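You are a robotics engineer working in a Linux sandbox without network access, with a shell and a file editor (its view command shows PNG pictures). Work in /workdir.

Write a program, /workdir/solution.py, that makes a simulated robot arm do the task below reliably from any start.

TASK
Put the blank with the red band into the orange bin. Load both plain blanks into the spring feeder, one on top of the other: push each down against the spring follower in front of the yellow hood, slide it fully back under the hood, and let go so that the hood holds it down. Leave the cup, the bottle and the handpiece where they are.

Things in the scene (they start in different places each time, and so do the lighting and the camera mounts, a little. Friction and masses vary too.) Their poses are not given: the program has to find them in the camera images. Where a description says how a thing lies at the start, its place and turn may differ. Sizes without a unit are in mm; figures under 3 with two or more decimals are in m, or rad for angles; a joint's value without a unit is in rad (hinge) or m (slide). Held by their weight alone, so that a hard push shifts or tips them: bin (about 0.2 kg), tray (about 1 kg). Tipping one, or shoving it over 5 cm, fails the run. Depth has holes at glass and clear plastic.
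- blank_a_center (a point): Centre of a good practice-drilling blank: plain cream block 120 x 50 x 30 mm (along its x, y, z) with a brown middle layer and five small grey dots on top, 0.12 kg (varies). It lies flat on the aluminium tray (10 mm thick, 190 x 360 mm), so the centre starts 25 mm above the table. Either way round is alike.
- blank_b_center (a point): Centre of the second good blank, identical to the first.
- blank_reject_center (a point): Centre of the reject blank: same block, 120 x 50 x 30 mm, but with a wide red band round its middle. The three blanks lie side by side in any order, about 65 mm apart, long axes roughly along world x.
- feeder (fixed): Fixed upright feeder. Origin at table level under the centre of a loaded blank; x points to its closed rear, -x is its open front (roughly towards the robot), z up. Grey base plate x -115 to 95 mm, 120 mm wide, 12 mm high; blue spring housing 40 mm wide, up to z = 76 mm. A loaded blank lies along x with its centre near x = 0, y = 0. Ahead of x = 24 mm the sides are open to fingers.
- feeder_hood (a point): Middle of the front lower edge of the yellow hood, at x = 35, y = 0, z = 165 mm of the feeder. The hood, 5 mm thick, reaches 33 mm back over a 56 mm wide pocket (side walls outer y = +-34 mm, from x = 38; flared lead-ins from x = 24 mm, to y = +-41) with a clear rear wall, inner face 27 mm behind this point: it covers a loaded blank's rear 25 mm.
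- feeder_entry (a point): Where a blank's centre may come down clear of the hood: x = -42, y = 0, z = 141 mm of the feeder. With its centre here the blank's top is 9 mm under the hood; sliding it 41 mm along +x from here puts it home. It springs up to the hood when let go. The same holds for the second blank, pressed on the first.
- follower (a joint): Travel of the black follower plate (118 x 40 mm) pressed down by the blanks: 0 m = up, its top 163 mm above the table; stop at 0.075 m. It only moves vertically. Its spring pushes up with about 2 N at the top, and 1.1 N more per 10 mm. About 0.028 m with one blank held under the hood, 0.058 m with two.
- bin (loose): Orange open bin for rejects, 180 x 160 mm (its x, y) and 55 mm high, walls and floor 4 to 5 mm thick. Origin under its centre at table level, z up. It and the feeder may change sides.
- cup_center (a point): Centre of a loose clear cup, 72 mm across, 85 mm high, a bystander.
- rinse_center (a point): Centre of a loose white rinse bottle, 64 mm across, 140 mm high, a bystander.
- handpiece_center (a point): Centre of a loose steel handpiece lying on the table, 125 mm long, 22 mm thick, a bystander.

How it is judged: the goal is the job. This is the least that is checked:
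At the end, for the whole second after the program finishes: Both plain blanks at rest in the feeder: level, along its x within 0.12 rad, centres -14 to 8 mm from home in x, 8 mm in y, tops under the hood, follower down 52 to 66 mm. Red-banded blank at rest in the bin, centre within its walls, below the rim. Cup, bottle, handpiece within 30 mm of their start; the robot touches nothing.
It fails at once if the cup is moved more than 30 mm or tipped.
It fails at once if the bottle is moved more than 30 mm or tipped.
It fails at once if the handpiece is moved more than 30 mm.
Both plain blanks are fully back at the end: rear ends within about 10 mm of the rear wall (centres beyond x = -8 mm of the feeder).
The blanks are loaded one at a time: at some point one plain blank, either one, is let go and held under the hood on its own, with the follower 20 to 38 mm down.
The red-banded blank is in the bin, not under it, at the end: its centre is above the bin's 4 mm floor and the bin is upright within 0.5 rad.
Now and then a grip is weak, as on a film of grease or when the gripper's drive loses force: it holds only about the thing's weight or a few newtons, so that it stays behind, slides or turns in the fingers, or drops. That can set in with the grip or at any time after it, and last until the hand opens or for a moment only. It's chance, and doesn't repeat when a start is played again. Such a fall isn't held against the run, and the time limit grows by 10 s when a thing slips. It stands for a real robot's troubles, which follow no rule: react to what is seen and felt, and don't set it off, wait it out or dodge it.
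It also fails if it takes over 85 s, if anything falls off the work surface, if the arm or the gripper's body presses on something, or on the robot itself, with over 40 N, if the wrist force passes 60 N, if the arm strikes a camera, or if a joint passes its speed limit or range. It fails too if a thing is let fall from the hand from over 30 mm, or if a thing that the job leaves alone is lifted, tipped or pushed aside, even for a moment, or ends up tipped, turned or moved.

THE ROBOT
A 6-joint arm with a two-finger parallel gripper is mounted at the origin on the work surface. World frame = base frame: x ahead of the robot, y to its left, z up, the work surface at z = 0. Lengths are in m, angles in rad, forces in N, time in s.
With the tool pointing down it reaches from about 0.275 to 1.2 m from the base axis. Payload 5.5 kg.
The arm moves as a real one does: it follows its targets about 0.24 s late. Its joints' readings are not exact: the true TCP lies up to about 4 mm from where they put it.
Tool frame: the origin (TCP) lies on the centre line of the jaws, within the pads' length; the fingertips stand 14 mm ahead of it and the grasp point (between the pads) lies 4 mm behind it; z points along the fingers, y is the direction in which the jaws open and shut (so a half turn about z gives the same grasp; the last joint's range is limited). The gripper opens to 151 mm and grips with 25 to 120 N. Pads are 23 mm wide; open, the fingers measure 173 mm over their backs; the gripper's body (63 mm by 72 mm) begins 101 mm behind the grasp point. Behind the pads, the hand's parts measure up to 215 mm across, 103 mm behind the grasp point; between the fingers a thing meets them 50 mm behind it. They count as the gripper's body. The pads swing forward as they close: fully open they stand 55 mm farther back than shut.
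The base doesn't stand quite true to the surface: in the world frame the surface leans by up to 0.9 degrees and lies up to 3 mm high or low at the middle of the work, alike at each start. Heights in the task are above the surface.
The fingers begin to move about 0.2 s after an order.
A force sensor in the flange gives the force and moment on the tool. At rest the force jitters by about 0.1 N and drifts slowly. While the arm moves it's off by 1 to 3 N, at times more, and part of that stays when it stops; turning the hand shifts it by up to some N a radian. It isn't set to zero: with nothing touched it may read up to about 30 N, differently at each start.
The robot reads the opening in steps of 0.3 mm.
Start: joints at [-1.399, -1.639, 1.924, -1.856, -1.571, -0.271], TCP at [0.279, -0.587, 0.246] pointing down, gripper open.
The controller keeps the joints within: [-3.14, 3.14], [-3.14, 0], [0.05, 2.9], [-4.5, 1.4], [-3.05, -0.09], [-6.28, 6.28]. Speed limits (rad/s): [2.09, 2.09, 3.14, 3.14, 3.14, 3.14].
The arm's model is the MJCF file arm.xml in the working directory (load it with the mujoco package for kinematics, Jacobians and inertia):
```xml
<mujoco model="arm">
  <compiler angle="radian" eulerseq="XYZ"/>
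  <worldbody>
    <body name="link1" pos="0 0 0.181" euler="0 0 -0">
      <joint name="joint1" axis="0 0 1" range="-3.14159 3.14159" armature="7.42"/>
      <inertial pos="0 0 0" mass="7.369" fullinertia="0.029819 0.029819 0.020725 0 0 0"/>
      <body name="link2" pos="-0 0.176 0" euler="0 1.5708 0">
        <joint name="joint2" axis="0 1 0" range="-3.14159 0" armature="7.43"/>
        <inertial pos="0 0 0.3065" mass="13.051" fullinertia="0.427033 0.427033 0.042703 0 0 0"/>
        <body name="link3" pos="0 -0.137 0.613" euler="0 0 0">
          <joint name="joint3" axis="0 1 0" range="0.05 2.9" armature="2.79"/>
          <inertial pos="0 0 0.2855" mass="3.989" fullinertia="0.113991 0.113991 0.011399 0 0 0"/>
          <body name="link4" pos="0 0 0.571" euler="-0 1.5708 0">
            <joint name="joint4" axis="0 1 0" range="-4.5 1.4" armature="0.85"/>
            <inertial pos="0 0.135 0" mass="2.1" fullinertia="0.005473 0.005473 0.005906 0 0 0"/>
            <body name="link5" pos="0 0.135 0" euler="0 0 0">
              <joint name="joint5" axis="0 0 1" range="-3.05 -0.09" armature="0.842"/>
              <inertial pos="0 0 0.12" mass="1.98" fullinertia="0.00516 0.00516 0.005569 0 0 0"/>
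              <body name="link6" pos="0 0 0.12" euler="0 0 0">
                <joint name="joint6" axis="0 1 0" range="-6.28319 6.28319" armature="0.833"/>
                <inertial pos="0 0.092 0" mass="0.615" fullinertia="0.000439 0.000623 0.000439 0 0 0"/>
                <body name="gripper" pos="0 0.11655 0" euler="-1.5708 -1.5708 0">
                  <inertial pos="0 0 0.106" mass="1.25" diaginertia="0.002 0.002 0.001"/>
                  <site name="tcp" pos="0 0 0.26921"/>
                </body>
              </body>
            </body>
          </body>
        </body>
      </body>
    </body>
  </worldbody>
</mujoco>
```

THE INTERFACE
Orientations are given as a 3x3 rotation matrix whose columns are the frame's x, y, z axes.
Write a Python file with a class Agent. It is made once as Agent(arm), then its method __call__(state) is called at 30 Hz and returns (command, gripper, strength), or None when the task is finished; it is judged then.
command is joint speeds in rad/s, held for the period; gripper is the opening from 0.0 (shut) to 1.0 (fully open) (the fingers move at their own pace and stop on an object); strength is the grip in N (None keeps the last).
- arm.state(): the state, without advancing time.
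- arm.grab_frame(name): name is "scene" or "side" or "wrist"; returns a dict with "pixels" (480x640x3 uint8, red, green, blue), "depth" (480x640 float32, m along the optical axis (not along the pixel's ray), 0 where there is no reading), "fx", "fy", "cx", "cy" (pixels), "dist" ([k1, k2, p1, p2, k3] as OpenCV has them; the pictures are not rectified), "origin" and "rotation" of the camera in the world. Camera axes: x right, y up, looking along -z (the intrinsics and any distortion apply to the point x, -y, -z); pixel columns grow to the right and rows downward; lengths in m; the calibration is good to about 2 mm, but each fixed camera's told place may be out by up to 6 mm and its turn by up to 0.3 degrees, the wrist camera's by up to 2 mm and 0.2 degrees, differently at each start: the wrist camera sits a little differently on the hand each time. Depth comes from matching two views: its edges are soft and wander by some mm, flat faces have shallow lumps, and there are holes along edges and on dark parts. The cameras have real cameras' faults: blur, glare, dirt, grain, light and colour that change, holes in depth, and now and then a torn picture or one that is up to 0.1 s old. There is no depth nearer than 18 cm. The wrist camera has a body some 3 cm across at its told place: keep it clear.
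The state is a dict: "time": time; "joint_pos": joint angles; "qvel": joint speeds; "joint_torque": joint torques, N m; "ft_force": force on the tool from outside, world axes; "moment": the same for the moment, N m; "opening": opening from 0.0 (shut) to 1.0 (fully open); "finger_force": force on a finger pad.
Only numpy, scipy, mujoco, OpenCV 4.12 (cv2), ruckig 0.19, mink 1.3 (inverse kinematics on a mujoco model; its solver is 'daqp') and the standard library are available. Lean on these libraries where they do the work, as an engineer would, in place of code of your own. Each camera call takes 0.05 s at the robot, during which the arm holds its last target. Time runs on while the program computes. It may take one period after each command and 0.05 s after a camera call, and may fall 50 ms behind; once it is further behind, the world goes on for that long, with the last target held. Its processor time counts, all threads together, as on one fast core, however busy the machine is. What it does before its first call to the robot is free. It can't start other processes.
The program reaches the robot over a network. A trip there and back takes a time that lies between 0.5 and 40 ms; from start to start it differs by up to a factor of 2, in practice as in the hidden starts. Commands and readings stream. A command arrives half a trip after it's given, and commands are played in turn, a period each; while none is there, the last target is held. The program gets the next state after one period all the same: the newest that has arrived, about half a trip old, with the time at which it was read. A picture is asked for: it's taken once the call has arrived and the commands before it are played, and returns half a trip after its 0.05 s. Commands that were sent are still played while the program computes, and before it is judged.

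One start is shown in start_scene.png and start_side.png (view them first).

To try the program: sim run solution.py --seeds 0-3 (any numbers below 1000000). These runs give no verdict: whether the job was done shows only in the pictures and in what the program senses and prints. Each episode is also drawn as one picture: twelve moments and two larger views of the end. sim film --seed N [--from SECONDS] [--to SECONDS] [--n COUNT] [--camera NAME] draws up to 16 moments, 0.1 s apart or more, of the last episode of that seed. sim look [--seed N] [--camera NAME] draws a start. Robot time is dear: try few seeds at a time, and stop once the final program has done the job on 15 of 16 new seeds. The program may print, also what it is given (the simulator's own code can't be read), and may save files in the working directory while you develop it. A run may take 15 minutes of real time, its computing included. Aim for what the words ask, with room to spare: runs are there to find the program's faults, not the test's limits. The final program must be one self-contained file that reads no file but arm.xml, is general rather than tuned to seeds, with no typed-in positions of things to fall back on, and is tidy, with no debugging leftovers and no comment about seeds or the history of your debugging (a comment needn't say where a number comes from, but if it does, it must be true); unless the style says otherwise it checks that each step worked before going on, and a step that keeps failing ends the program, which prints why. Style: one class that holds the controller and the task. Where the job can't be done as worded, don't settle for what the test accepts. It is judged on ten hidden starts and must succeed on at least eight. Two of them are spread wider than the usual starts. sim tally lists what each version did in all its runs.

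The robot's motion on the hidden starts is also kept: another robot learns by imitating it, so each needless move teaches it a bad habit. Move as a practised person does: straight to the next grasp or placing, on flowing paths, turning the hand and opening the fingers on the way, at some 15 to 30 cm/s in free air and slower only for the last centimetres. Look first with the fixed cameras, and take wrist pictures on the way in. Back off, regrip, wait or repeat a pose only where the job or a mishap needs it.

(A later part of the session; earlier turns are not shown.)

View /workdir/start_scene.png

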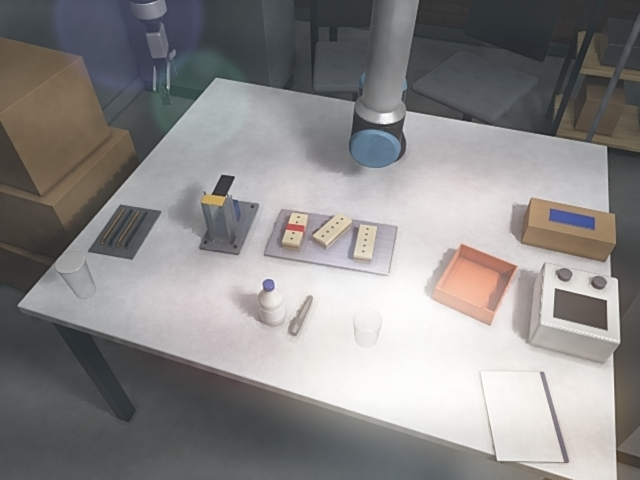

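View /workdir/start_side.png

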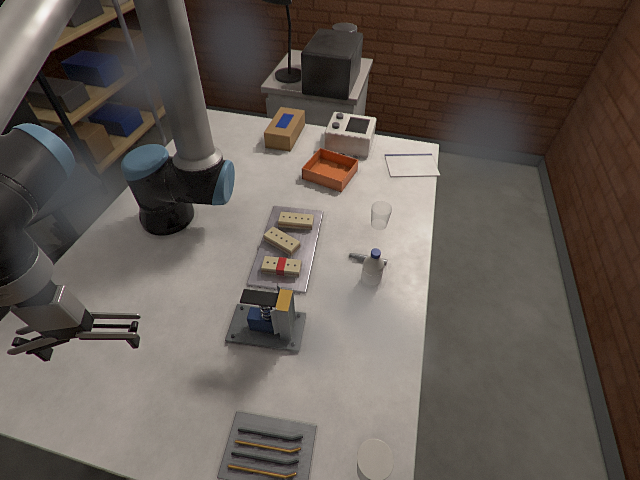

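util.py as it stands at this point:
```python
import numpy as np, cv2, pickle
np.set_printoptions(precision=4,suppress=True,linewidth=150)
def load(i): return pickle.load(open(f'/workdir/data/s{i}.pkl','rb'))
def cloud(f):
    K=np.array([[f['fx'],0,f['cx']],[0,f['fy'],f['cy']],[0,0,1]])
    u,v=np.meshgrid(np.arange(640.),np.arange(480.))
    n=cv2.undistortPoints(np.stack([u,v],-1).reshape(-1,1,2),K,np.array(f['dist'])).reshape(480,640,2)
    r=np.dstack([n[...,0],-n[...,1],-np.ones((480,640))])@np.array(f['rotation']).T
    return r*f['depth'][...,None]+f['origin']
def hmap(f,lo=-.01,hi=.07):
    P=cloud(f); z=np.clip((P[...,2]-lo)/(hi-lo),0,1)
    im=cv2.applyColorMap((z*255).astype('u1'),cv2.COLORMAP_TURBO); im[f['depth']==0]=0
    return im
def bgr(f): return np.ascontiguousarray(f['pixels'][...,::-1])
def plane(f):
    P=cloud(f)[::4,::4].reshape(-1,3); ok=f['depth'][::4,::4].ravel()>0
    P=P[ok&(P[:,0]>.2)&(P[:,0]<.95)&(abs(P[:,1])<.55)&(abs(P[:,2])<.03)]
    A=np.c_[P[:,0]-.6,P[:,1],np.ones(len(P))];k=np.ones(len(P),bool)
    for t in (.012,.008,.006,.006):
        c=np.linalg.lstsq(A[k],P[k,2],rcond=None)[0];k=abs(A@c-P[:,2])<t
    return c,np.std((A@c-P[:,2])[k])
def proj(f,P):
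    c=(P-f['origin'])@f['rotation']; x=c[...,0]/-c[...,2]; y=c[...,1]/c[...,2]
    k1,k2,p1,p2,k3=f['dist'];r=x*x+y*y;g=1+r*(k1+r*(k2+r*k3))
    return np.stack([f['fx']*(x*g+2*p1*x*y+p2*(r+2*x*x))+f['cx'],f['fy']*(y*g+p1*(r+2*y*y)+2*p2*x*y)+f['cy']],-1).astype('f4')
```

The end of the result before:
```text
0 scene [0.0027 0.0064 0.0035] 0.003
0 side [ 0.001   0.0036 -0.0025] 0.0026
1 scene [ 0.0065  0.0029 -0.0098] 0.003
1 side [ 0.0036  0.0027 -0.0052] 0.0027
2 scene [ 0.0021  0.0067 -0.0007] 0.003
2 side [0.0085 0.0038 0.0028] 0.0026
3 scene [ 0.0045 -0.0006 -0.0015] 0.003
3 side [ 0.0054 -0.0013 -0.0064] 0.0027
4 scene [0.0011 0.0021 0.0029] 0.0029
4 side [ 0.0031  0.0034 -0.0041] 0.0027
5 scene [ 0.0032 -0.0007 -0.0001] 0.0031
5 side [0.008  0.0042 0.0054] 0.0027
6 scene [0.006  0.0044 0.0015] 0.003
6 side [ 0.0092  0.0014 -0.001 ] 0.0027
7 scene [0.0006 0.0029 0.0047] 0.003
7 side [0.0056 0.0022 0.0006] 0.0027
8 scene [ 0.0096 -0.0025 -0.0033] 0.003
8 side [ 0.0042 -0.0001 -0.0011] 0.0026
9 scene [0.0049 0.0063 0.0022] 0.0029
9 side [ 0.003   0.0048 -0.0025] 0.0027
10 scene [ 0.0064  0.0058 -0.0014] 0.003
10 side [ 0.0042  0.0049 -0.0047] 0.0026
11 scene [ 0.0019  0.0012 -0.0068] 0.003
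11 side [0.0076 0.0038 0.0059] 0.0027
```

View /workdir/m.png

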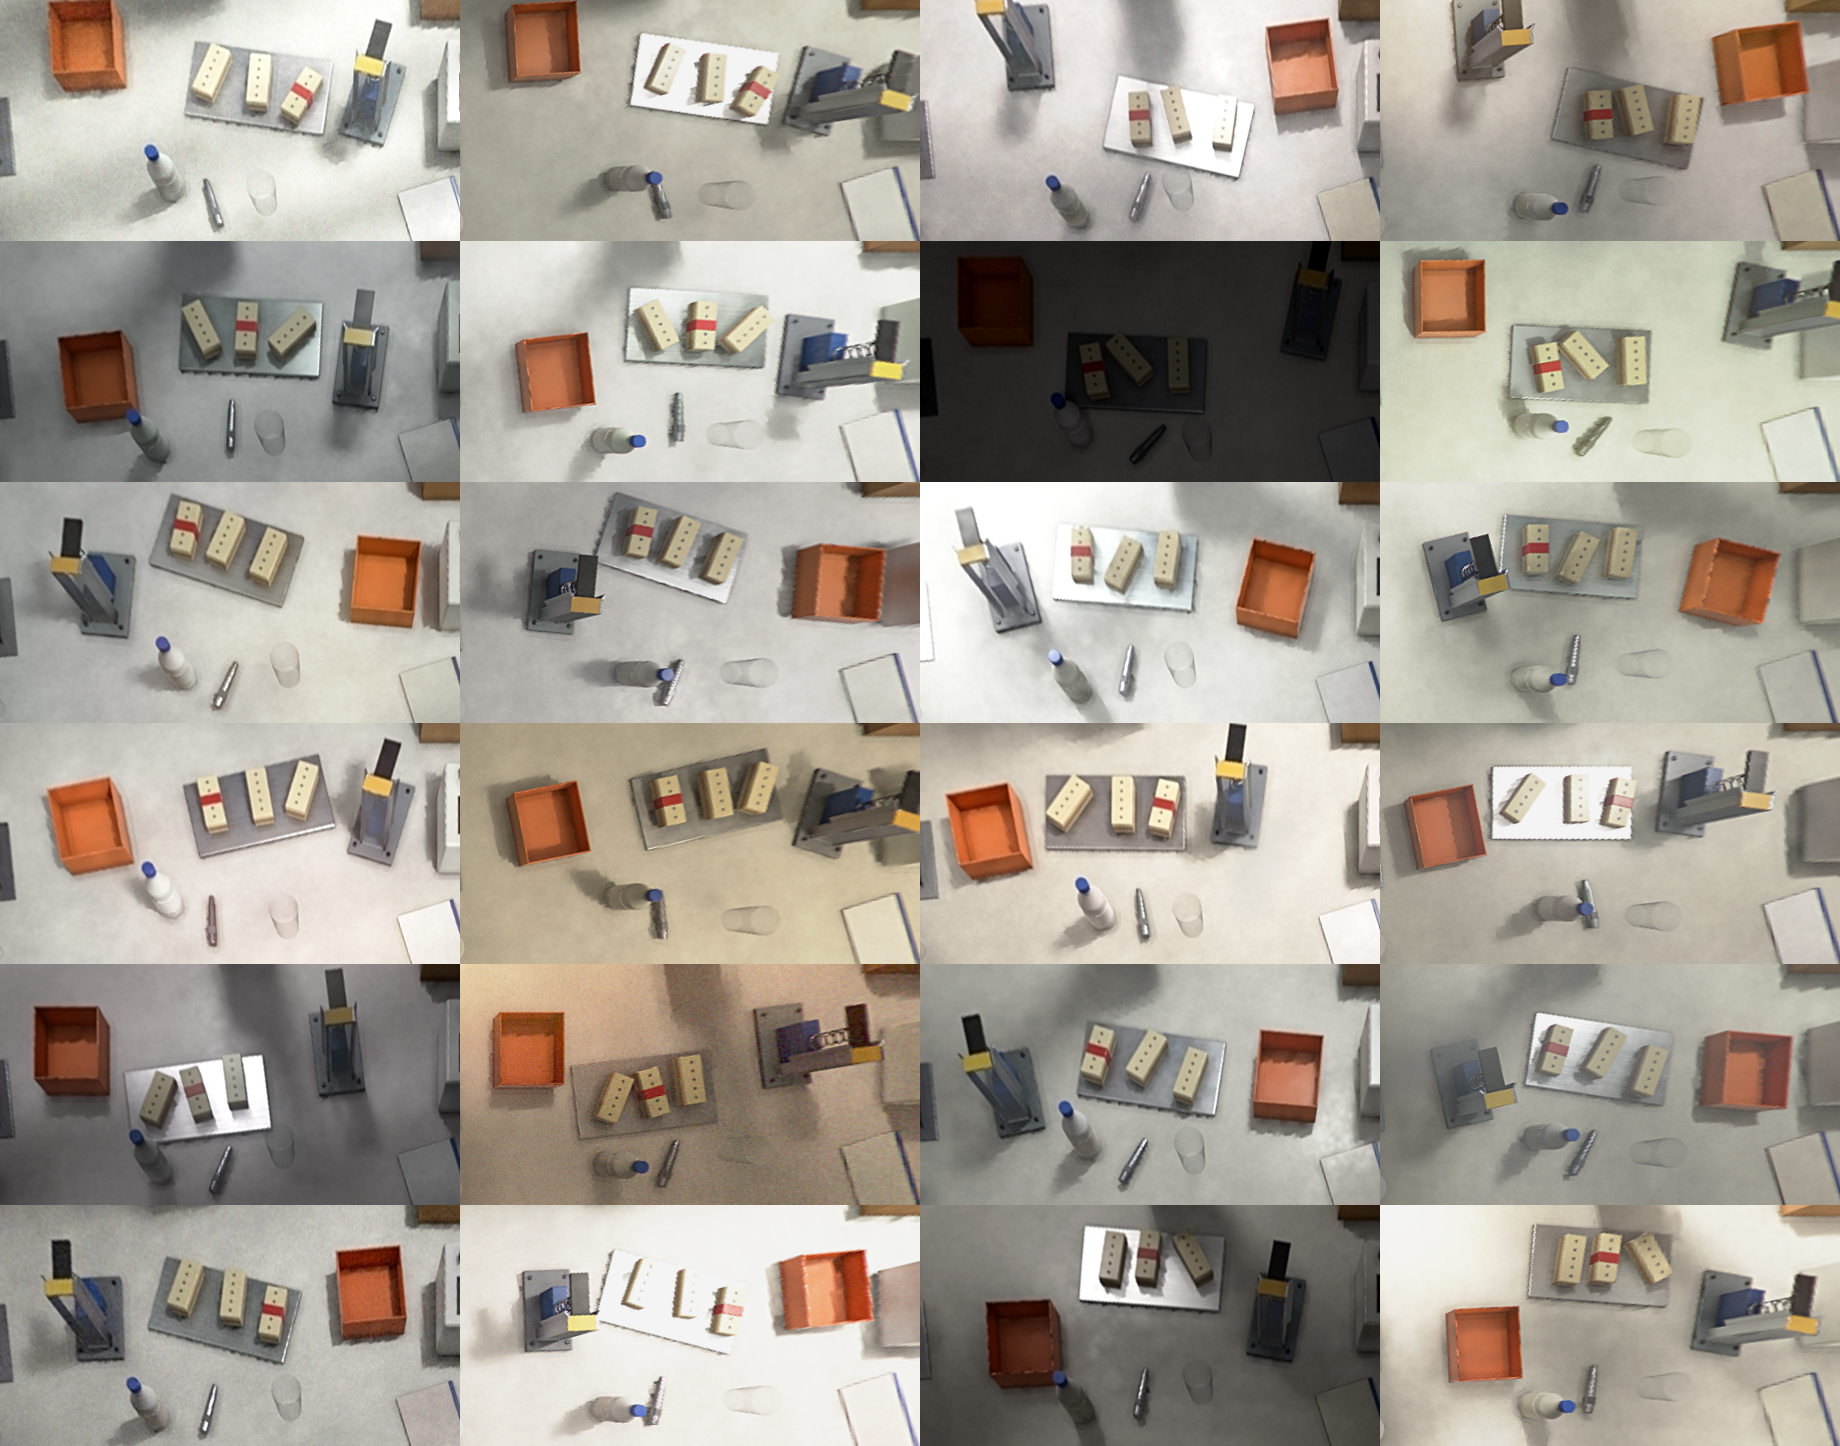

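```bash
cd /workdir; cat > t1.py <<'E'
from util import *
import time
CELL=.004; X0,Y0=.15,-.75; NX,NY=225,375
def maps(frames):
    acc=np.zeros((NX*NY,6))
    for f in frames:
        c,_=plane(f);P=cloud(f);ok=f['depth']>0
        P=P[ok];rgb=cv2.blur(f['pixels'],(3,3))[ok].astype('f4')+1
        h=P[:,2]-(c[0]*(P[:,0]-.6)+c[1]*P[:,1]+c[2])
        white=np.median(rgb[abs(h)<.004][::20],0); rgb=rgb/white
        i=((P[:,0]-X0)/CELL+.5).astype(int);j=((P[:,1]-Y0)/CELL+.5).astype(int)
        k=(i>=0)&(i<NX)&(j>=0)&(j<NY)&(h>-.02)&(h<.2)
        idx=(i*NY+j)[k]
        for n,w in enumerate([np.ones(k.sum()),h[k],*rgb[k].T,h[k]>.15]): acc[:,n]+=np.bincount(idx,w,NX*NY)
    acc=cv2.GaussianBlur(acc.reshape(NX,NY,6),(0,0),.7)
    return acc[...,0],acc[...,1:]/np.maximum(acc[...,:1],1e-6)
rows=[]
for s in range(12):
    d=load(s);n,m=maps(d['scene']+d['side'])
    a=cv2.applyColorMap((np.clip(m[...,0]/.07,0,1)*255).astype('u1'),cv2.COLORMAP_TURBO);a[n<.3]=0
    a[m[...,4]>.3]=255
    b=np.clip(m[...,3:0:-1]*180,0,255).astype('u1')
    rows.append(np.hstack([a,b])[20:190])
im=np.hstack([np.vstack(rows[:6]),np.vstack(rows[6:])])
cv2.imwrite('m.png',cv2.resize(im,None,fx=1.3,fy=1.3))
E
python t1.py
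```

View /workdir/m.png

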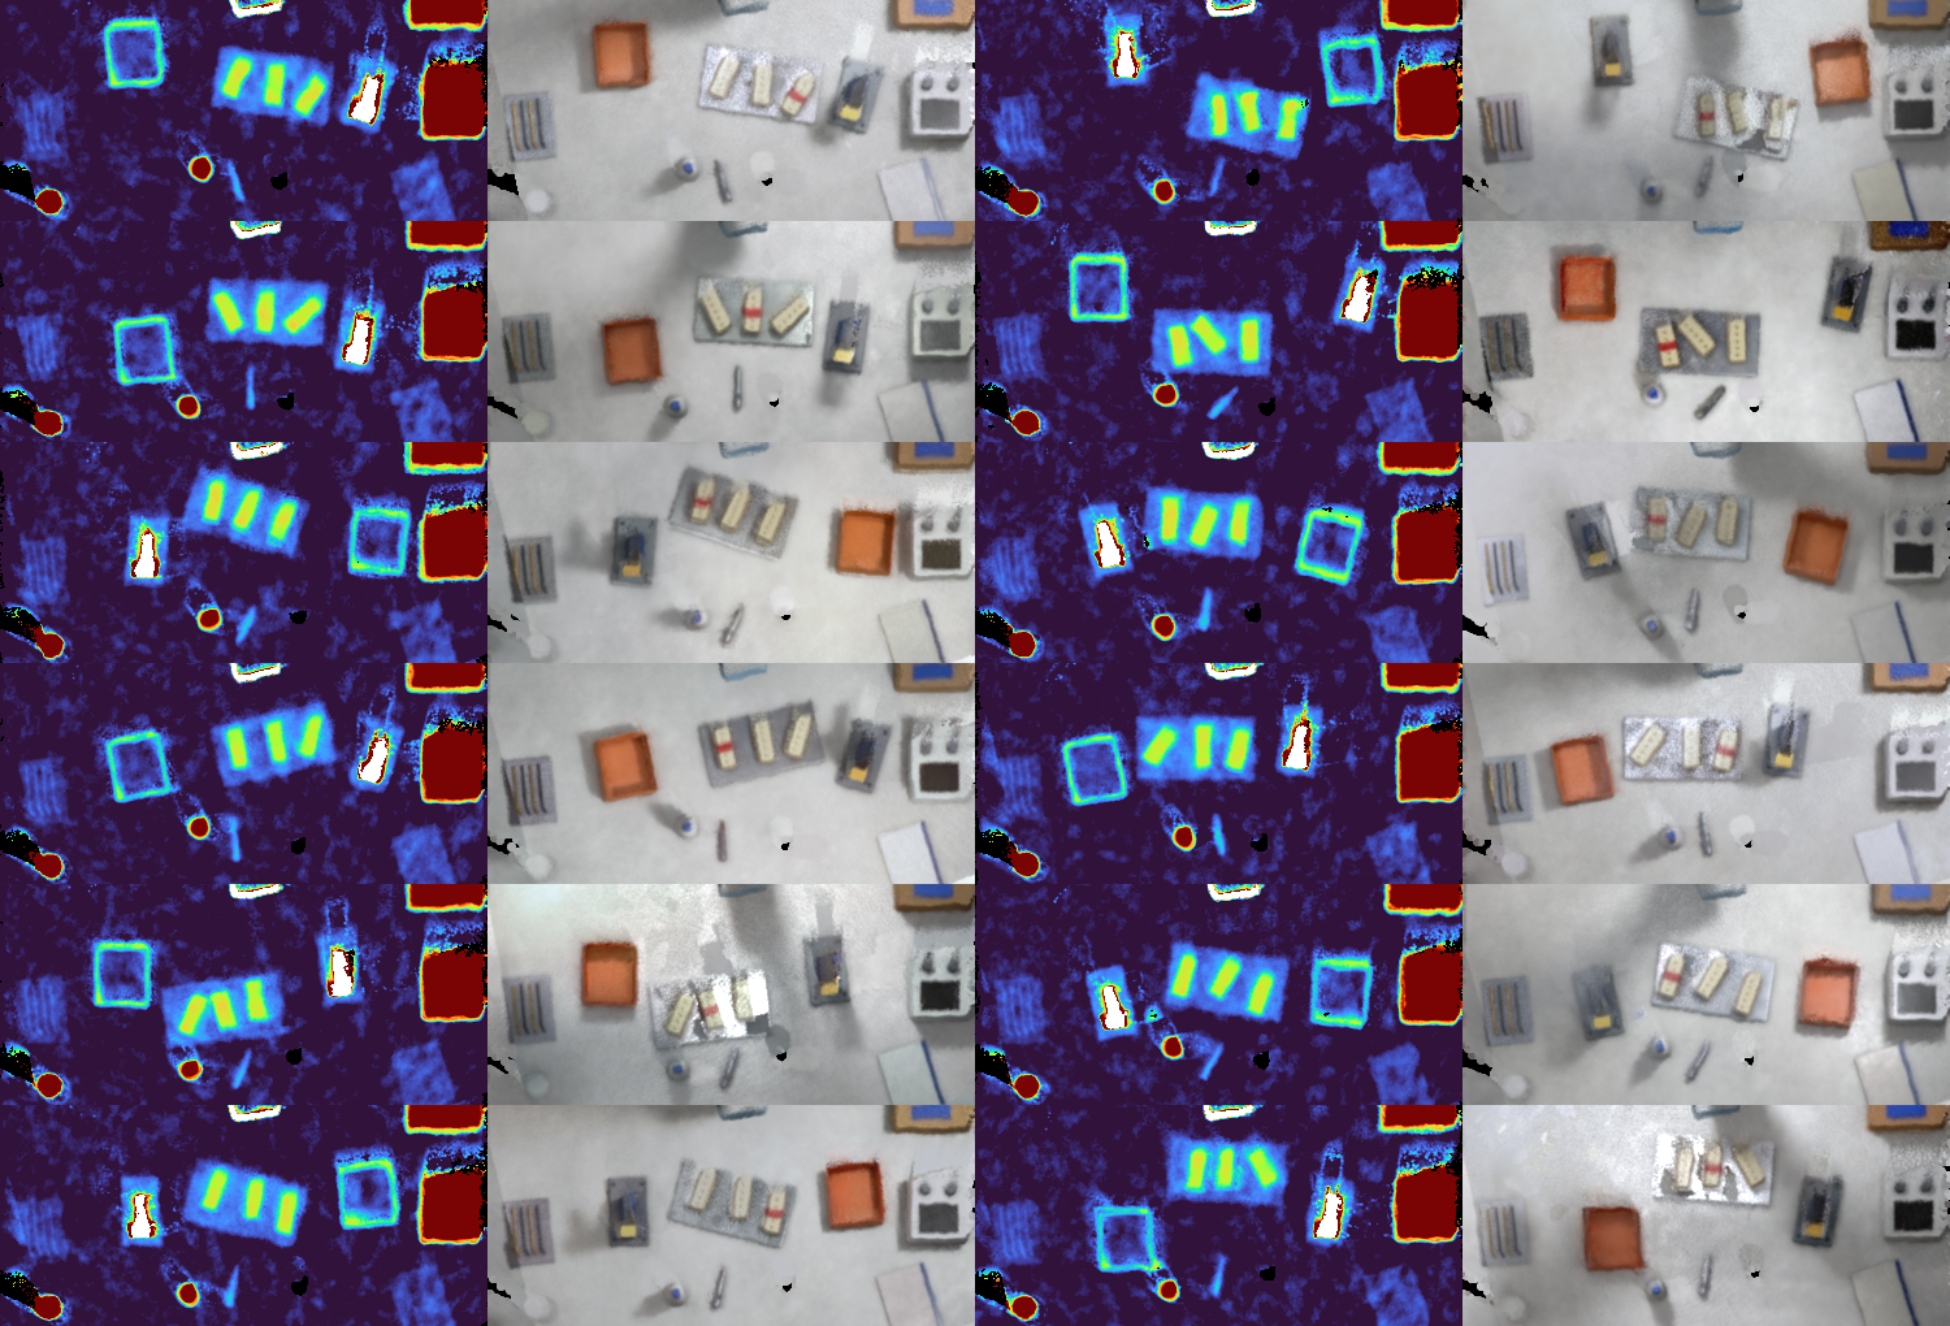

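```bash
cd /workdir; cat > core.py <<'E'
import cv2
import mink
import mujoco
import numpy as np
import ruckig
from scipy.optimize import least_squares
from scipy.spatial.transform import Rotation

DT = 1 / 30
MAX_OPENING = 0.151
CELL = 0.004
MAP_ORIGIN = np.array([0.05, -0.75])
MAP_SHAPE = (250, 375)

class Agent:
    def __init__(self, arm):
        cv2.setNumThreads(1)
        self.arm = arm
        self.model = mujoco.MjModel.from_xml_path("arm.xml")
        self.data = mujoco.MjData(self.model)
        self.ik = mink.Configuration(self.model)
        self.ik_task = mink.FrameTask("tcp", "site", position_cost=1.0, orientation_cost=0.5)
        self.rays = {}
        self.strokes = []
        self.clock = 0.0
        self.opening, self.strength = MAX_OPENING, 60.
        self.script = None

    def __call__(self, state):
        self.state = state
        if self.script is None:
            self.ik.update(state["joint_pos"])
            self.base = self.pose_of(state["joint_pos"])
            self.script = self.task()
        try:
            next(self.script)
        except StopIteration:
            return None
        self.clock += DT
        return self.joint_speeds(), self.opening / MAX_OPENING, self.strength

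    @staticmethod
    def rot(yaw, pitch=0.0):
        return Rotation.from_euler("ZY", [yaw, pitch]).as_matrix()

    def pose_of(self, q):
        self.data.qpos[:] = q
        mujoco.mj_kinematics(self.model, self.data)
        x = self.data.site_xmat[0].reshape(3, 3)[:, 0]
        return np.array([*self.data.site_xpos[0], np.arctan2(x[1], x[0]), -np.arcsin(x[2])])

    def joint_speeds(self):
        pose = self.planned(self.clock)
        turn = mink.SO3.from_matrix(self.rot(*pose[3:]) @ np.diag([1.0, -1.0, -1.0]))
        self.ik_task.set_target(mink.SE3.from_rotation_and_translation(turn, pose[:3]))
        before = self.ik.q
        for _ in range(2):
            self.ik.integrate_inplace(mink.solve_ik(self.ik, [self.ik_task], DT, "daqp", 1e-8), DT)
        speed = (self.ik.q - before) / DT
        speed /= max(1.0, np.abs(speed).max() / 1.8)
        self.ik.update(before + speed * DT)
        return speed

    def planned(self, t):
        pose = self.base.copy()
        for start, delta, profile in self.strokes:
            if t > start:
                pose += delta * profile.at_time(min(t - start, profile.duration))[0][0]
        return pose

    def goal(self):
        return self.base + sum(d for _, d, _ in self.strokes)

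    def profile(self, delta, speed):
        length = max(np.linalg.norm(delta[:3]), 0.2 * np.abs(delta[3:]).max(), 1e-4)
        wish = ruckig.InputParameter(1)
        wish.target_position = [1.0]
        wish.max_velocity, wish.max_acceleration, wish.max_jerk = [speed / length], [1.0 / length], [6.0 / length]
        profile = ruckig.Trajectory(1)
        ruckig.Ruckig(1).calculate(wish, profile)
        return profile

    def stroke(self, target, speed, start=None):
        delta = np.array(target) - self.goal()
        start = self.clock if start is None else start
        p = self.profile(delta, speed)
        self.strokes.append((start, delta, p))
        return start + p.duration

    def until(self, t):
        while self.clock < t:
            yield

    def cloud(self, frame, step=1):
        key = (frame["fx"], frame["cx"])
        if key not in self.rays:
            pixels = np.dstack(np.meshgrid(np.arange(640.0), np.arange(480.0))).reshape(-1, 1, 2)
            n = cv2.undistortPoints(pixels, self.intrinsics(frame), np.array(frame["dist"])).reshape(480, 640, 2)
            self.rays[key] = np.dstack([n[..., 0], -n[..., 1], -np.ones((480, 640))]).astype(np.float32)
        depth = frame["depth"][::step, ::step]
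        ok = depth > 0
        points = (self.rays[key][::step, ::step][ok] * depth[ok][:, None]) @ np.transpose(frame["rotation"]) + frame["origin"]
        return points, frame["pixels"][::step, ::step][ok]

    @staticmethod
    def intrinsics(frame):
        return np.array([[frame["fx"], 0, frame["cx"]], [0, frame["fy"], frame["cy"]], [0, 0, 1]])

    def height_map(self, frames):
        sums = np.zeros((np.prod(MAP_SHAPE), 7))
        planes = []
        for frame in frames:
            points, rgb = self.cloud(frame)
            cell = np.round((points[:, :2] - MAP_ORIGIN) / CELL).astype(int)
            keep = np.all((cell >= 0) & (cell < MAP_SHAPE), axis=1) & (np.abs(points[:, 2] - 0.085) < 0.125)
            points, rgb, cell = points[keep], rgb[keep] + 1.0, cell[keep]
            basis = np.c_[points[:, :2], np.ones(len(points))]
            sample, z = basis[::15], points[::15, 2]
            plane = np.array([0, 0, np.median(z)])
            for tolerance in (0.015, 0.008, 0.006, 0.006):
                flat = np.abs(sample @ plane - z) < tolerance
                plane = np.linalg.lstsq(sample[flat], z[flat], rcond=None)[0]
            planes.append(plane)
            h = points[:, 2] - basis @ plane
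            r, g, b = (rgb / np.median(rgb[::15][flat], axis=0)).T
            top = np.abs(h - 0.167) < 0.018
            layers = [None, h, (r - g) / (r + g), (g - b) / (g + b), top, top & (g > 1.4 * b) & (r > g), (g+r+b)]
            index = np.ravel_multi_index(cell.T, MAP_SHAPE)
            for k, layer in enumerate(layers):
                sums[:, k] += np.bincount(index, layer, len(sums))
        sums = sums.reshape(*MAP_SHAPE, -1).astype(np.float32)
        fine, wide = cv2.GaussianBlur(sums, (0, 0), 0.7), cv2.GaussianBlur(sums, (0, 0), 2.5)
        sums = fine + 0.05 * wide
        layers = sums[..., 1:] / np.maximum(sums[..., :1], 1e-4)
        return dict(zip(("height", "red", "yellow", "top", "hood"), np.moveaxis(layers, 2, 0).copy())), np.mean(planes, axis=0)

    @staticmethod
    def match(terms, yaws, reach, near=None):
        """terms: (layer, [(x0,x1,half width,weight)])"""
        n = int(reach / CELL)
        u, v = np.mgrid[-n:n + 1, -n:n + 1] * CELL
        lo, hi = np.zeros(2, int), np.array(MAP_SHAPE)
        if near is not None:
            c = np.round((near - MAP_ORIGIN) / CELL).astype(int)
            lo, hi = np.maximum(c - n - 16, 0), c + n + 17
        scores = []
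        for yaw in yaws:
            x, y = u * np.cos(yaw) + v * np.sin(yaw), v * np.cos(yaw) - u * np.sin(yaw)
            score = 0
            for layer, boxes in terms:
                kernel = sum(w * np.clip(np.minimum(np.minimum(x - x0, x1 - x), half - np.abs(y)) / CELL + 0.5, 0, 1) for x0, x1, half, w in boxes)
                score = score + cv2.filter2D(layer[lo[0]:hi[0], lo[1]:hi[1]], -1, (kernel / kernel[kernel > 0].sum()).astype(np.float32))
            scores.append(score)
        return np.array(scores), MAP_ORIGIN + lo * CELL

    @staticmethod
    def peak(scores, corner, yaws):
        k, i, j = np.unravel_index(scores.argmax(), scores.shape)
        return np.array([*(corner + CELL * np.array([i, j])), yaws[k]]), scores[k, i, j]

    def cells_in(self, pose, x0, x1, half):
        u, v = np.ogrid[:MAP_SHAPE[0], :MAP_SHAPE[1]]
        u, v = u * CELL + MAP_ORIGIN[0] - pose[0], v * CELL + MAP_ORIGIN[1] - pose[1]
        c, s = np.cos(pose[2]), np.sin(pose[2])
        x = u * c + v * s
        return (x > x0) & (x < x1) & (np.abs(v * c - u * s) < half)

    def find_feeder(self, maps):
        blob = cv2.blur(maps["hood"], (11, 11))
        near = MAP_ORIGIN + CELL * np.array(np.unravel_index(blob.argmax(), MAP_SHAPE))
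        yaws = np.radians(np.arange(-75, 76, 2.5))
        terms = [(maps["hood"], [(0.035, 0.068, 0.034, 1)]),
                 (maps["top"], [(-0.059, 0.035, 0.020, 2), (0.035, 0.068, 0.034, 2), (-0.075, 0.085, 0.05, -1)]),
                 (np.clip(maps["height"], 0, 0.012) / 0.012, [(-0.115, 0.095, 0.06, 2), (-0.13, 0.11, 0.075, -1)])]
        return self.peak(*self.match(terms, yaws, 0.15, near), yaws)

    def find_bin(self, maps):
        orange = ((maps["red"] > 0.2) & (maps["yellow"] > 0.05) & (maps["height"] < 0.062)).astype(np.float32)
        near = MAP_ORIGIN + CELL * np.array(np.unravel_index(cv2.blur(orange, (41, 41)).argmax(), MAP_SHAPE))
        yaws = np.radians(np.arange(-90, 90, 3))
        terms = [(orange, [(-0.09, 0.09, 0.08, 2), (-0.102, 0.102, 0.092, -1)]),
                 (np.clip(maps["height"], 0, 0.05) / 0.05, [(-0.094, 0.094, 0.084, 1), (-0.080, 0.080, 0.070, -1)])]
        return self.peak(*self.match(terms, yaws, 0.14, near), yaws)

    def find_blanks(self, maps):
        h = maps["height"]
        yaws = np.radians(np.arange(-90, 90, 5))
        foreign = ((h > 0.07) | (maps["yellow"] < -0.15)).astype(np.float32)
        scores, corner = self.match([(np.clip(h, 0, 0.06), [(-0.058, 0.058, 0.023, 2), (-0.070, 0.070, 0.036, -1)])], yaws, 0.08)
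        scores[:, cv2.blur(foreign, (19, 19)) > 0.05] = 0
        found = []
        for _ in range(12):
            pose, score = self.peak(scores, corner, yaws)
            if score < 0.006: break
            scores[:, self.cells_in(pose, -0.07, 0.07, 0.04)] = 0
            core = self.cells_in(pose, -0.048, 0.048, 0.015)
            band = self.cells_in(pose, -0.012, 0.012, 0.018)
            found.append((pose, score, np.percentile(h[core], [10, 50, 90]), maps["red"][band].mean(), maps["red"][core & ~band].mean(), maps["yellow"][core].mean()))
        return found
E
cat > t2.py <<'E'
from util import *
import time
from core import *
a=Agent(None)
for s in range(12):
    d=load(s);t=time.process_time();m,pl=a.height_map(d['scene']+d['side']);t1=time.process_time()
    F=a.find_feeder(m);B=a.find_bin(m);t2=time.process_time();L=a.find_blanks(m);t3=time.process_time()
    print(s,pl,F,B,np.diff([t,t1,t2,t3]))
    for l in L: print('    ',np.hstack(l))
E
OMP_NUM_THREADS=1 python t2.py
```

```text
0 [ 0.003   0.0047 -0.0014] (array([ 0.53  ,  0.382 , -0.3054]), np.float32(2.1513038)) (array([ 0.394 , -0.338 ,  0.1047]), np.float32(1.4560177)) [0.2934 0.3766 0.2116]
     [ 0.526   0.202  -0.6109  0.0212  0.0368  0.04    0.0421  0.2755  0.0267  0.0315]
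     [ 0.47   -0.026  -0.4363  0.02    0.0381  0.0395  0.0415  0.0067  0.0064  0.027 ]
     [ 0.49    0.094  -0.0873  0.0191  0.0352  0.0377  0.0396  0.0077  0.0082  0.0359]
     [ 0.206   0.09    0.0873  0.0154  0.0016  0.0142  0.0837 -0.009  -0.0199 -0.012 ]
     [ 0.302  -0.318   1.4835  0.0152  0.0189  0.0266  0.0336  0.2411  0.2596  0.2267]
     [ 0.446  -0.402   0.2618  0.0138  0.012   0.0238  0.0339  0.2442  0.234   0.1951]
     [ 0.31   -0.39   -1.2217  0.0127  0.0125  0.0249  0.0315  0.2908  0.2498  0.2318]
     [ 0.758  -0.73   -1.4835  0.0126  0.0092  0.0243  0.0302  0.0025  0.0001  0.0042]
     [ 0.062   0.038  -1.4835  0.0126  0.0063  0.031   0.0713 -0.0011  0.0095  0.0025]
     [ 0.478  -0.298  -1.309   0.0114  0.0084  0.0223  0.0307  0.2145  0.2189  0.1638]
     [ 0.394  -0.262   0.1745  0.0101  0.0084  0.0204  0.027   0.2337  0.2416  0.2039]
     [ 0.154   0.718  -0.0873  0.0087  0.0087  0.0415  0.0722  0.0497  0.0457  0.0498]
1 [ 0.0055  0.0026 -0.0109] (array([ 0.594 ,  0.354 , -0.1745]), np.float32(1.7943808)) (array([ 0.626 , -0.306 ,  0.1047]), np.float32(1.3965408)) [0.1908 0.366  0.2183]
     [ 0.506  -0.05    0.4363  0.0208  0.0377  0.0393  0.0401  0.0201  0.02    0.0764]
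     [ 0.77   -0.702   0.8727  0.0206  0.0104  0.0376  0.0706 -0.0001 -0.0007  0.0064]
     [ 0.51    0.066  -0.0873  0.0205  0.037   0.0401  0.0423  0.3575  0.0563  0.0588]
     [ 0.522   0.178  -0.8727  0.0202  0.0377  0.0396  0.0425  0.0215  0.021   0.0757]
     [ 0.062   0.038  -1.3963  0.017   0.016   0.0433  0.0707 -0.0067 -0.0062  0.0015]
     [ 0.546  -0.346  -1.309   0.0132  0.0115  0.0241  0.0315  0.3587  0.365   0.3706]
     [ 0.538  -0.274   1.4835  0.0116  0.0098  0.0217  0.0314  0.3558  0.292   0.2981]
     [ 0.47    0.226  -0.6981  0.0115  0.007   0.0267  0.0394 -0.0004  0.0036  0.035 ]
     [ 0.202   0.094  -0.0873  0.0115  0.0005  0.0144  0.0794 -0.0059 -0.0217 -0.0134]
     [ 0.682  -0.374   0.2618  0.0111  0.0062  0.0196  0.0289  0.2647  0.2515  0.2073]
     [0.158  0.718  1.309  0.0099 0.0246 0.0449 0.0537 0.0796 0.0813 0.0853]
     [ 0.666  -0.23    0.0873  0.0096  0.0094  0.02    0.0292  0.2647  0.2702  0.2022]
2 [ 0.0069  0.0042 -0.0032] (array([ 0.574 , -0.302 , -0.0873]), np.float32(2.0996523)) (array([ 0.534 ,  0.414 , -0.1047]), np.float32(1.4284441)) [0.2091 0.3859 0.2137]
     [ 0.774  -0.698   0.8727  0.023   0.0124  0.0428  0.0703 -0.0145 -0.0127 -0.0028]
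     [ 0.41   -0.094  -0.1745  0.0217  0.039   0.0412  0.0433  0.2835  0.054   0.0671]
     [ 0.434   0.01   -0.4363  0.0206  0.0375  0.0394  0.0424  0.0192  0.0191  0.0837]
     [ 0.47    0.118  -0.4363  0.0206  0.0347  0.0388  0.0419  0.0206  0.0207  0.0888]
     [ 0.194   0.102   0.1745  0.0157  0.0035  0.0245  0.0796 -0.0156 -0.0285 -0.0176]
     [0.61   0.378  1.4835 0.0151 0.0182 0.0251 0.0343 0.2309 0.2286 0.2496]
     [0.45   0.45   1.4835 0.0142 0.0189 0.0263 0.0335 0.257  0.3002 0.4347]
     [0.566  0.338  0.1745 0.0114 0.0091 0.0214 0.033  0.225  0.2105 0.2204]
     [ 0.082   0.038   1.4835  0.0109 -0.0002  0.0323  0.0697 -0.0196 -0.0188 -0.0179]
     [0.618  0.45   1.4835 0.0107 0.0101 0.0218 0.0274 0.2377 0.2272 0.2396]
     [ 0.45    0.378  -1.4835  0.0107  0.0145  0.0234  0.0286  0.2936  0.268   0.4031]
     [ 0.498  -0.022  -0.4363  0.0103  0.0047  0.023   0.0425  0.0195  0.0081  0.0416]
3 [ 0.0063 -0.0007 -0.0078] (array([ 0.522 ,  0.406 , -0.3054]), np.float32(2.0462594)) (array([ 0.546 , -0.326 ,  0.2094]), np.float32(1.4075507)) [0.1872 0.3863 0.2076]
     [ 0.49   -0.022   0.1745  0.0209  0.0354  0.0382  0.0401  0.4004  0.0492  0.0516]
     [0.47   0.098  0.1745 0.0199 0.0354 0.0369 0.0382 0.0178 0.0172 0.0673]
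     [ 0.458   0.202  -0.2618  0.0184  0.0347  0.0371  0.0389  0.0169  0.0159  0.0647]
     [ 0.77   -0.686   0.5236  0.016   0.008   0.0235  0.0755 -0.0093 -0.0102 -0.0019]
     [ 0.598  -0.386   0.1745  0.0122  0.0082  0.0205  0.0301  0.2604  0.257   0.2153]
     [ 0.454  -0.318  -1.4835  0.012   0.0122  0.0226  0.0304  0.2582  0.2634  0.2482]
     [ 0.194   0.098   0.2618  0.0119  0.0002  0.0143  0.0781 -0.0095 -0.0164 -0.0107]
     [ 0.066   0.042  -1.3963  0.0113  0.0084  0.0248  0.0682  0.001   0.0138  0.0252]
     [ 0.39    0.222  -0.2618  0.0105  0.0064  0.0237  0.0379  0.0137  0.0104  0.0288]
     [ 0.158   0.726  -1.4835  0.0104  0.0269  0.0457  0.0604  0.0458  0.0276  0.0428]
     [ 0.518  -0.402   0.1745  0.0103  0.0095  0.0196  0.0268  0.2645  0.2764  0.2446]
     [0.538  0.118  0.3491 0.0101 0.0046 0.017  0.0382 0.0267 0.0137 0.0266]
4 [ 0.0029  0.0021 -0.0022] (array([0.502 , 0.298 , 0.1309]), np.float32(2.0004354)) (array([ 0.506, -0.374,  0.   ]), np.float32(1.411526)) [0.1856 0.3883 0.2099]
     [ 0.77   -0.694   0.4363  0.0237  0.0174  0.0386  0.068  -0.0077 -0.003   0.003 ]
     [ 0.618  -0.062   0.2618  0.021   0.0375  0.0406  0.0431  0.2592  0.011   0.0532]
     [ 0.63   -0.162  -0.3491  0.0206  0.0386  0.0402  0.0419  0.004   0.0018  0.0822]
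     [ 0.582   0.034   0.0873  0.0196  0.0357  0.0383  0.04   -0.0084 -0.008   0.0579]
     [ 0.202   0.09    0.0873  0.0138  0.001   0.0105  0.0956  0.0044 -0.0065  0.0069]
     [ 0.422  -0.342   1.4835  0.0136  0.013   0.0247  0.0342  0.338   0.3182  0.4315]
     [ 0.422  -0.414  -1.4835  0.0126  0.013   0.0247  0.0312  0.3589  0.3815  0.501 ]
     [ 0.55   -0.446   0.0873  0.0126  0.0095  0.0223  0.0321  0.2974  0.289   0.2625]
     [ 0.586  -0.402   1.4835  0.0119  0.0077  0.0201  0.0321  0.2603  0.2741  0.2046]
     [0.058  0.034  0.8727 0.0103 0.0021 0.0118 0.0467 0.0373 0.0297 0.0519]
     [ 0.59   -0.33   -1.4835  0.0103  0.0058  0.0195  0.0309  0.254   0.2407  0.1936]
     [0.15   0.738  1.3963 0.0101 0.0133 0.0454 0.0551 0.0739 0.0395 0.0755]
5 [ 0.006   0.0017 -0.0011] (array([ 0.566, -0.318,  0.   ]), np.float32(2.05617)) (array([0.498 , 0.378 , 0.1047]), np.float32(1.3938475)) [0.1751 0.3998 0.2204]
     [ 0.774  -0.698   0.7854  0.0221  0.0104  0.04    0.0665 -0.0053 -0.0068  0.0053]
     [ 0.566   0.13   -0.1745  0.0214  0.0379  0.0403  0.0418  0.3069  0.0382  0.0547]
     [ 0.518   0.03   -0.1745  0.021   0.0374  0.0391  0.0406  0.01    0.0083  0.0442]
     [ 0.49   -0.09   -0.3491  0.0203  0.0372  0.0385  0.0405  0.0085  0.0067  0.0388]
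     [ 0.582   0.354  -1.4835  0.0171  0.0178  0.0283  0.0359  0.2685  0.26    0.1777]
     [ 0.41    0.398  -1.4835  0.0139  0.0172  0.0268  0.0354  0.34    0.3943  0.3817]
     [ 0.202   0.086   0.0873  0.0122  0.0013  0.0056  0.076  -0.0082 -0.0201 -0.0069]
     [ 0.546   0.458  -0.1745  0.0119  0.0095  0.0228  0.0289  0.3583  0.293   0.2603]
     [0.446  0.446  0.2618 0.0117 0.009  0.0235 0.034  0.4046 0.4253 0.3413]
     [0.07   0.03   1.4835 0.0117 0.0029 0.0374 0.0722 0.0075 0.0087 0.0081]
     [ 0.422   0.326  -1.309   0.0117  0.0141  0.0241  0.0323  0.4348  0.3739  0.3965]
     [0.154  0.63   1.4835 0.0102 0.0184 0.0471 0.0581 0.0523 0.0284 0.053 ]
6 [ 0.0078  0.0023 -0.0045] (array([ 0.39  , -0.29  ,  0.0873]), np.float32(1.9632752)) (array([0.446 , 0.414 , 0.1047]), np.float32(1.0087926)) [0.1981 0.4188 0.2152]
     [0.586  0.002  0.0873 0.021  0.0373 0.0411 0.0425 0.2715 0.0328 0.0539]
     [0.57   0.094  0.0873 0.02   0.0367 0.0394 0.0417 0.013  0.0132 0.0642]
     [ 0.594   0.214  -0.0873  0.0194  0.0349  0.039   0.0413  0.0118  0.0045  0.0458]
     [ 0.778  -0.702   0.8727  0.0169  0.0109  0.0364  0.071  -0.0013 -0.0004  0.0052]
     [ 0.53    0.39   -1.4835  0.0169  0.0205  0.0259  0.0316  0.1759  0.1874  0.1379]
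     [ 0.206   0.09    0.0873  0.0146  0.0004  0.0145  0.0944 -0.0091 -0.0195 -0.0065]
     [ 0.358   0.43   -1.4835  0.0143  0.0177  0.0236  0.0298  0.2639  0.2505  0.1692]
     [ 0.062   0.05   -1.309   0.0123  0.0105  0.0343  0.0678  0.0013  0.0113  0.0217]
     [0.494  0.342  0.2618 0.012  0.011  0.021  0.0288 0.1536 0.1569 0.1316]
     [ 0.366   0.358  -1.3963  0.0115  0.0148  0.0228  0.0288  0.1864  0.1811  0.0962]
     [ 0.154   0.618  -0.9599  0.0108  0.0106  0.0397  0.0623  0.0344  0.0327  0.0458]
     [ 0.514  -0.018   0.4363  0.0107  0.012   0.0199  0.0416 -0.001   0.0037  0.0265]
7 [0.0041 0.0023 0.0001] (array([ 0.462 ,  0.43  , -0.2182]), np.float32(2.2422836)) (array([ 0.434, -0.37 ,  0.   ]), np.float32(1.4052942)) [0.1784 0.3859 0.2268]
     [ 0.61   -0.122   0.1745  0.0208  0.0372  0.0407  0.0417  0.5234  0.0728  0.0991]
     [0.598  0.094  0.0873 0.0205 0.0369 0.0404 0.0414 0.0211 0.0223 0.1197]
     [ 0.578  -0.034   0.6981  0.0193  0.0365  0.038   0.0398  0.0224  0.0232  0.1182]
     [ 0.206   0.094   0.      0.018   0.0031  0.0192  0.1078 -0.0385 -0.0717 -0.0251]
     [ 0.346  -0.342   1.4835  0.0163  0.0182  0.0281  0.0359  0.3269  0.3295  0.3034]
     [ 0.35   -0.414  -1.3963  0.0144  0.0105  0.0264  0.0338  0.3869  0.3804  0.2641]
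     [ 0.514  -0.334  -1.4835  0.0142  0.0085  0.0247  0.0339  0.3301  0.3346  0.4242]
     [ 0.518  -0.406   1.3963  0.013   0.008   0.024   0.0314  0.3229  0.3327  0.361 ]
     [ 0.158   0.73   -1.2217  0.0119  0.0358  0.0507  0.0615  0.3395  0.414   0.482 ]
     [ 0.39   -0.302   0.0873  0.0112  0.0071  0.0222  0.0348  0.3658  0.3684  0.3666]
     [ 0.47   -0.446  -0.0873  0.011   0.0082  0.022   0.0328  0.4285  0.4244  0.1608]
     [ 0.47   -0.294   0.0873  0.0103  0.0097  0.021   0.0297  0.3091  0.3338  0.3838]
8 [ 0.007  -0.0016 -0.0064] (array([ 0.534 , -0.346 ,  0.2618]), np.float32(1.931227)) (array([ 0.542 ,  0.338 , -0.2618]), np.float32(1.4726803)) [0.1863 0.3942 0.2067]
     [ 0.47   -0.154  -0.0873  0.021   0.0401  0.0414  0.0424  0.2612  0.0529  0.0361]
     [ 0.482   0.062  -0.0873  0.0204  0.036   0.0396  0.0419  0.0238  0.024   0.067 ]
     [ 0.49   -0.05   -0.4363  0.0193  0.0377  0.0389  0.0398  0.0223  0.0229  0.0626]
     [0.634  0.342  1.309  0.0187 0.0222 0.0299 0.0362 0.2331 0.2386 0.1872]
     [ 0.774  -0.706   0.9599  0.0181  0.0079  0.0344  0.0639 -0.0005  0.0002 -0.0036]
     [0.462  0.386  1.309  0.0175 0.0241 0.0301 0.0359 0.2449 0.2926 0.2662]
     [ 0.454   0.314  -1.4835  0.0147  0.0185  0.028   0.0343  0.3752  0.3208  0.3783]
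     [ 0.206   0.086   0.0873  0.0147 -0.0023  0.0122  0.0948 -0.0015 -0.0169 -0.0063]
     [0.614  0.274  1.309  0.0146 0.0159 0.0258 0.033  0.2257 0.2148 0.1751]
     [ 0.062   0.03   -1.4835  0.0131  0.0087  0.0355  0.0721  0.0078  0.0101  0.0045]
     [ 0.566   0.262  -0.1745  0.0115  0.0069  0.0229  0.0314  0.2828  0.2889  0.2672]
     [0.162  0.73   1.4835 0.0109 0.0347 0.0468 0.0565 0.0841 0.0444 0.0578]
9 [ 0.0047  0.0054 -0.0028] (array([ 0.482 ,  0.246 , -0.1309]), np.float32(1.9926207)) (array([ 0.554 , -0.382 ,  0.2094]), np.float32(1.3544397)) [0.1887 0.3906 0.2135]
     [ 0.498   0.058  -0.2618  0.0204  0.0378  0.0392  0.0409  0.2489  0.0207  0.0247]
     [ 0.486  -0.05    0.0873  0.0193  0.0368  0.0392  0.0404  0.0007  0.0016  0.0224]
     [ 0.482  -0.186  -0.6109  0.0189  0.0352  0.0378  0.0396  0.0038  0.005   0.0363]
     [ 0.206   0.094  -0.0873  0.0172  0.0034  0.0198  0.0892 -0.0126 -0.0237 -0.0152]
     [ 0.762  -0.694   0.7854  0.0153  0.0095  0.0347  0.0614  0.0139  0.0126 -0.0003]
     [ 0.382   0.258  -0.1745  0.0123  0.0071  0.0305  0.1103 -0.0061 -0.0013 -0.0197]
     [ 0.058   0.038  -1.309   0.012   0.0097  0.0422  0.0722 -0.0181 -0.0174 -0.0235]
     [ 0.466  -0.37   -1.4835  0.012   0.0101  0.0225  0.0314  0.2914  0.2799  0.2929]
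     [ 0.614  -0.446   0.3491  0.0115  0.0094  0.0216  0.0302  0.2165  0.2201  0.1552]
     [ 0.526  -0.462   0.0873  0.0106  0.0084  0.0195  0.029   0.2404  0.2749  0.2324]
     [ 0.154   0.65   -1.3963  0.0105  0.03    0.0453  0.0552  0.0652  0.0437  0.0445]
     [ 0.594  -0.302  -0.0873  0.0102  0.0063  0.019   0.0279  0.1824  0.1767  0.0658]
10 [ 0.0066  0.0044 -0.0071] (array([ 0.602 , -0.33  ,  0.2182]), np.float32(2.145719)) (array([ 0.558 ,  0.374 , -0.0524]), np.float32(1.189474)) [0.1854 0.385  0.206 ]
     [ 0.514  -0.11   -0.3491  0.0219  0.038   0.0398  0.041   0.2622  0.0339  0.0396]
     [ 0.57    0.126  -0.3491  0.0206  0.0381  0.0394  0.0405  0.0159  0.0151  0.0625]
     [ 0.518   0.018  -0.5236  0.0205  0.0362  0.0388  0.0399  0.0134  0.0132  0.0563]
     [ 0.778  -0.686   0.8727  0.0195  0.0088  0.0326  0.047  -0.0017  0.0025 -0.0002]
     [0.474  0.41   1.4835 0.017  0.0223 0.029  0.0349 0.2323 0.257  0.1147]
     [ 0.206   0.102   0.0873  0.0167  0.0017  0.0261  0.102  -0.0092 -0.0214 -0.0129]
     [0.646  0.394  1.4835 0.016  0.0177 0.0263 0.0328 0.2188 0.2182 0.1094]
     [ 0.054   0.042  -1.309   0.0156  0.0147  0.0514  0.0742 -0.0139 -0.0176 -0.0257]
     [0.638  0.322  1.3963 0.0137 0.0127 0.0239 0.0308 0.2259 0.1877 0.101 ]
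     [0.47   0.338  1.4835 0.0122 0.0137 0.0242 0.0318 0.2849 0.2458 0.1214]
     [ 0.446  -0.09   -0.1745  0.0107  0.0023  0.0251  0.0402  0.0043  0.0042  0.0167]
     [ 0.502   0.146  -0.2618  0.0096  0.008   0.0238  0.0395  0.0032  0.0004  0.0174]
11 [ 0.0056  0.0016 -0.0038] (array([ 0.566 ,  0.342 , -0.1745]), np.float32(2.0531096)) (array([ 0.642 , -0.286 ,  0.0524]), np.float32(1.2728379)) [0.1757 0.3791 0.2076]
     [ 0.778  -0.698   0.6109  0.0252  0.02    0.044   0.0682 -0.0088 -0.0067 -0.0004]
     [ 0.426  -0.07   -0.1745  0.02    0.0373  0.0392  0.0417  0.0091  0.0099  0.0357]
     [ 0.422   0.018  -0.0873  0.0194  0.0358  0.0389  0.0406  0.2467  0.0452  0.0358]
     [0.422  0.134  0.4363 0.0173 0.035  0.0369 0.0382 0.0197 0.0217 0.0738]
     [ 0.066   0.026  -1.3963  0.0157  0.0116  0.04    0.067   0.0276  0.0283  0.0502]
     [ 0.198   0.082   0.1745  0.0141  0.0002  0.0122  0.0978 -0.0001 -0.0307 -0.0083]
     [ 0.69   -0.358   0.2618  0.0122  0.011   0.0199  0.0294  0.3111  0.2916  0.2345]
     [ 0.718  -0.23   -1.5708  0.0118  0.0095  0.0187  0.0327  0.3005  0.2851  0.1673]
     [ 0.678  -0.206   0.3491  0.0106  0.0106  0.0192  0.03    0.2126  0.23    0.1303]
     [ 0.558  -0.258   1.4835  0.0095  0.0074  0.0185  0.0265  0.3794  0.3515  0.3216]
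     [ 0.558  -0.33   -1.3963  0.0092  0.0106  0.0178  0.022   0.4048  0.383   0.3698]
     [ 0.718  -0.306  -1.4835  0.0092  0.0051  0.0144  0.027   0.2884  0.2966  0.1773]
```

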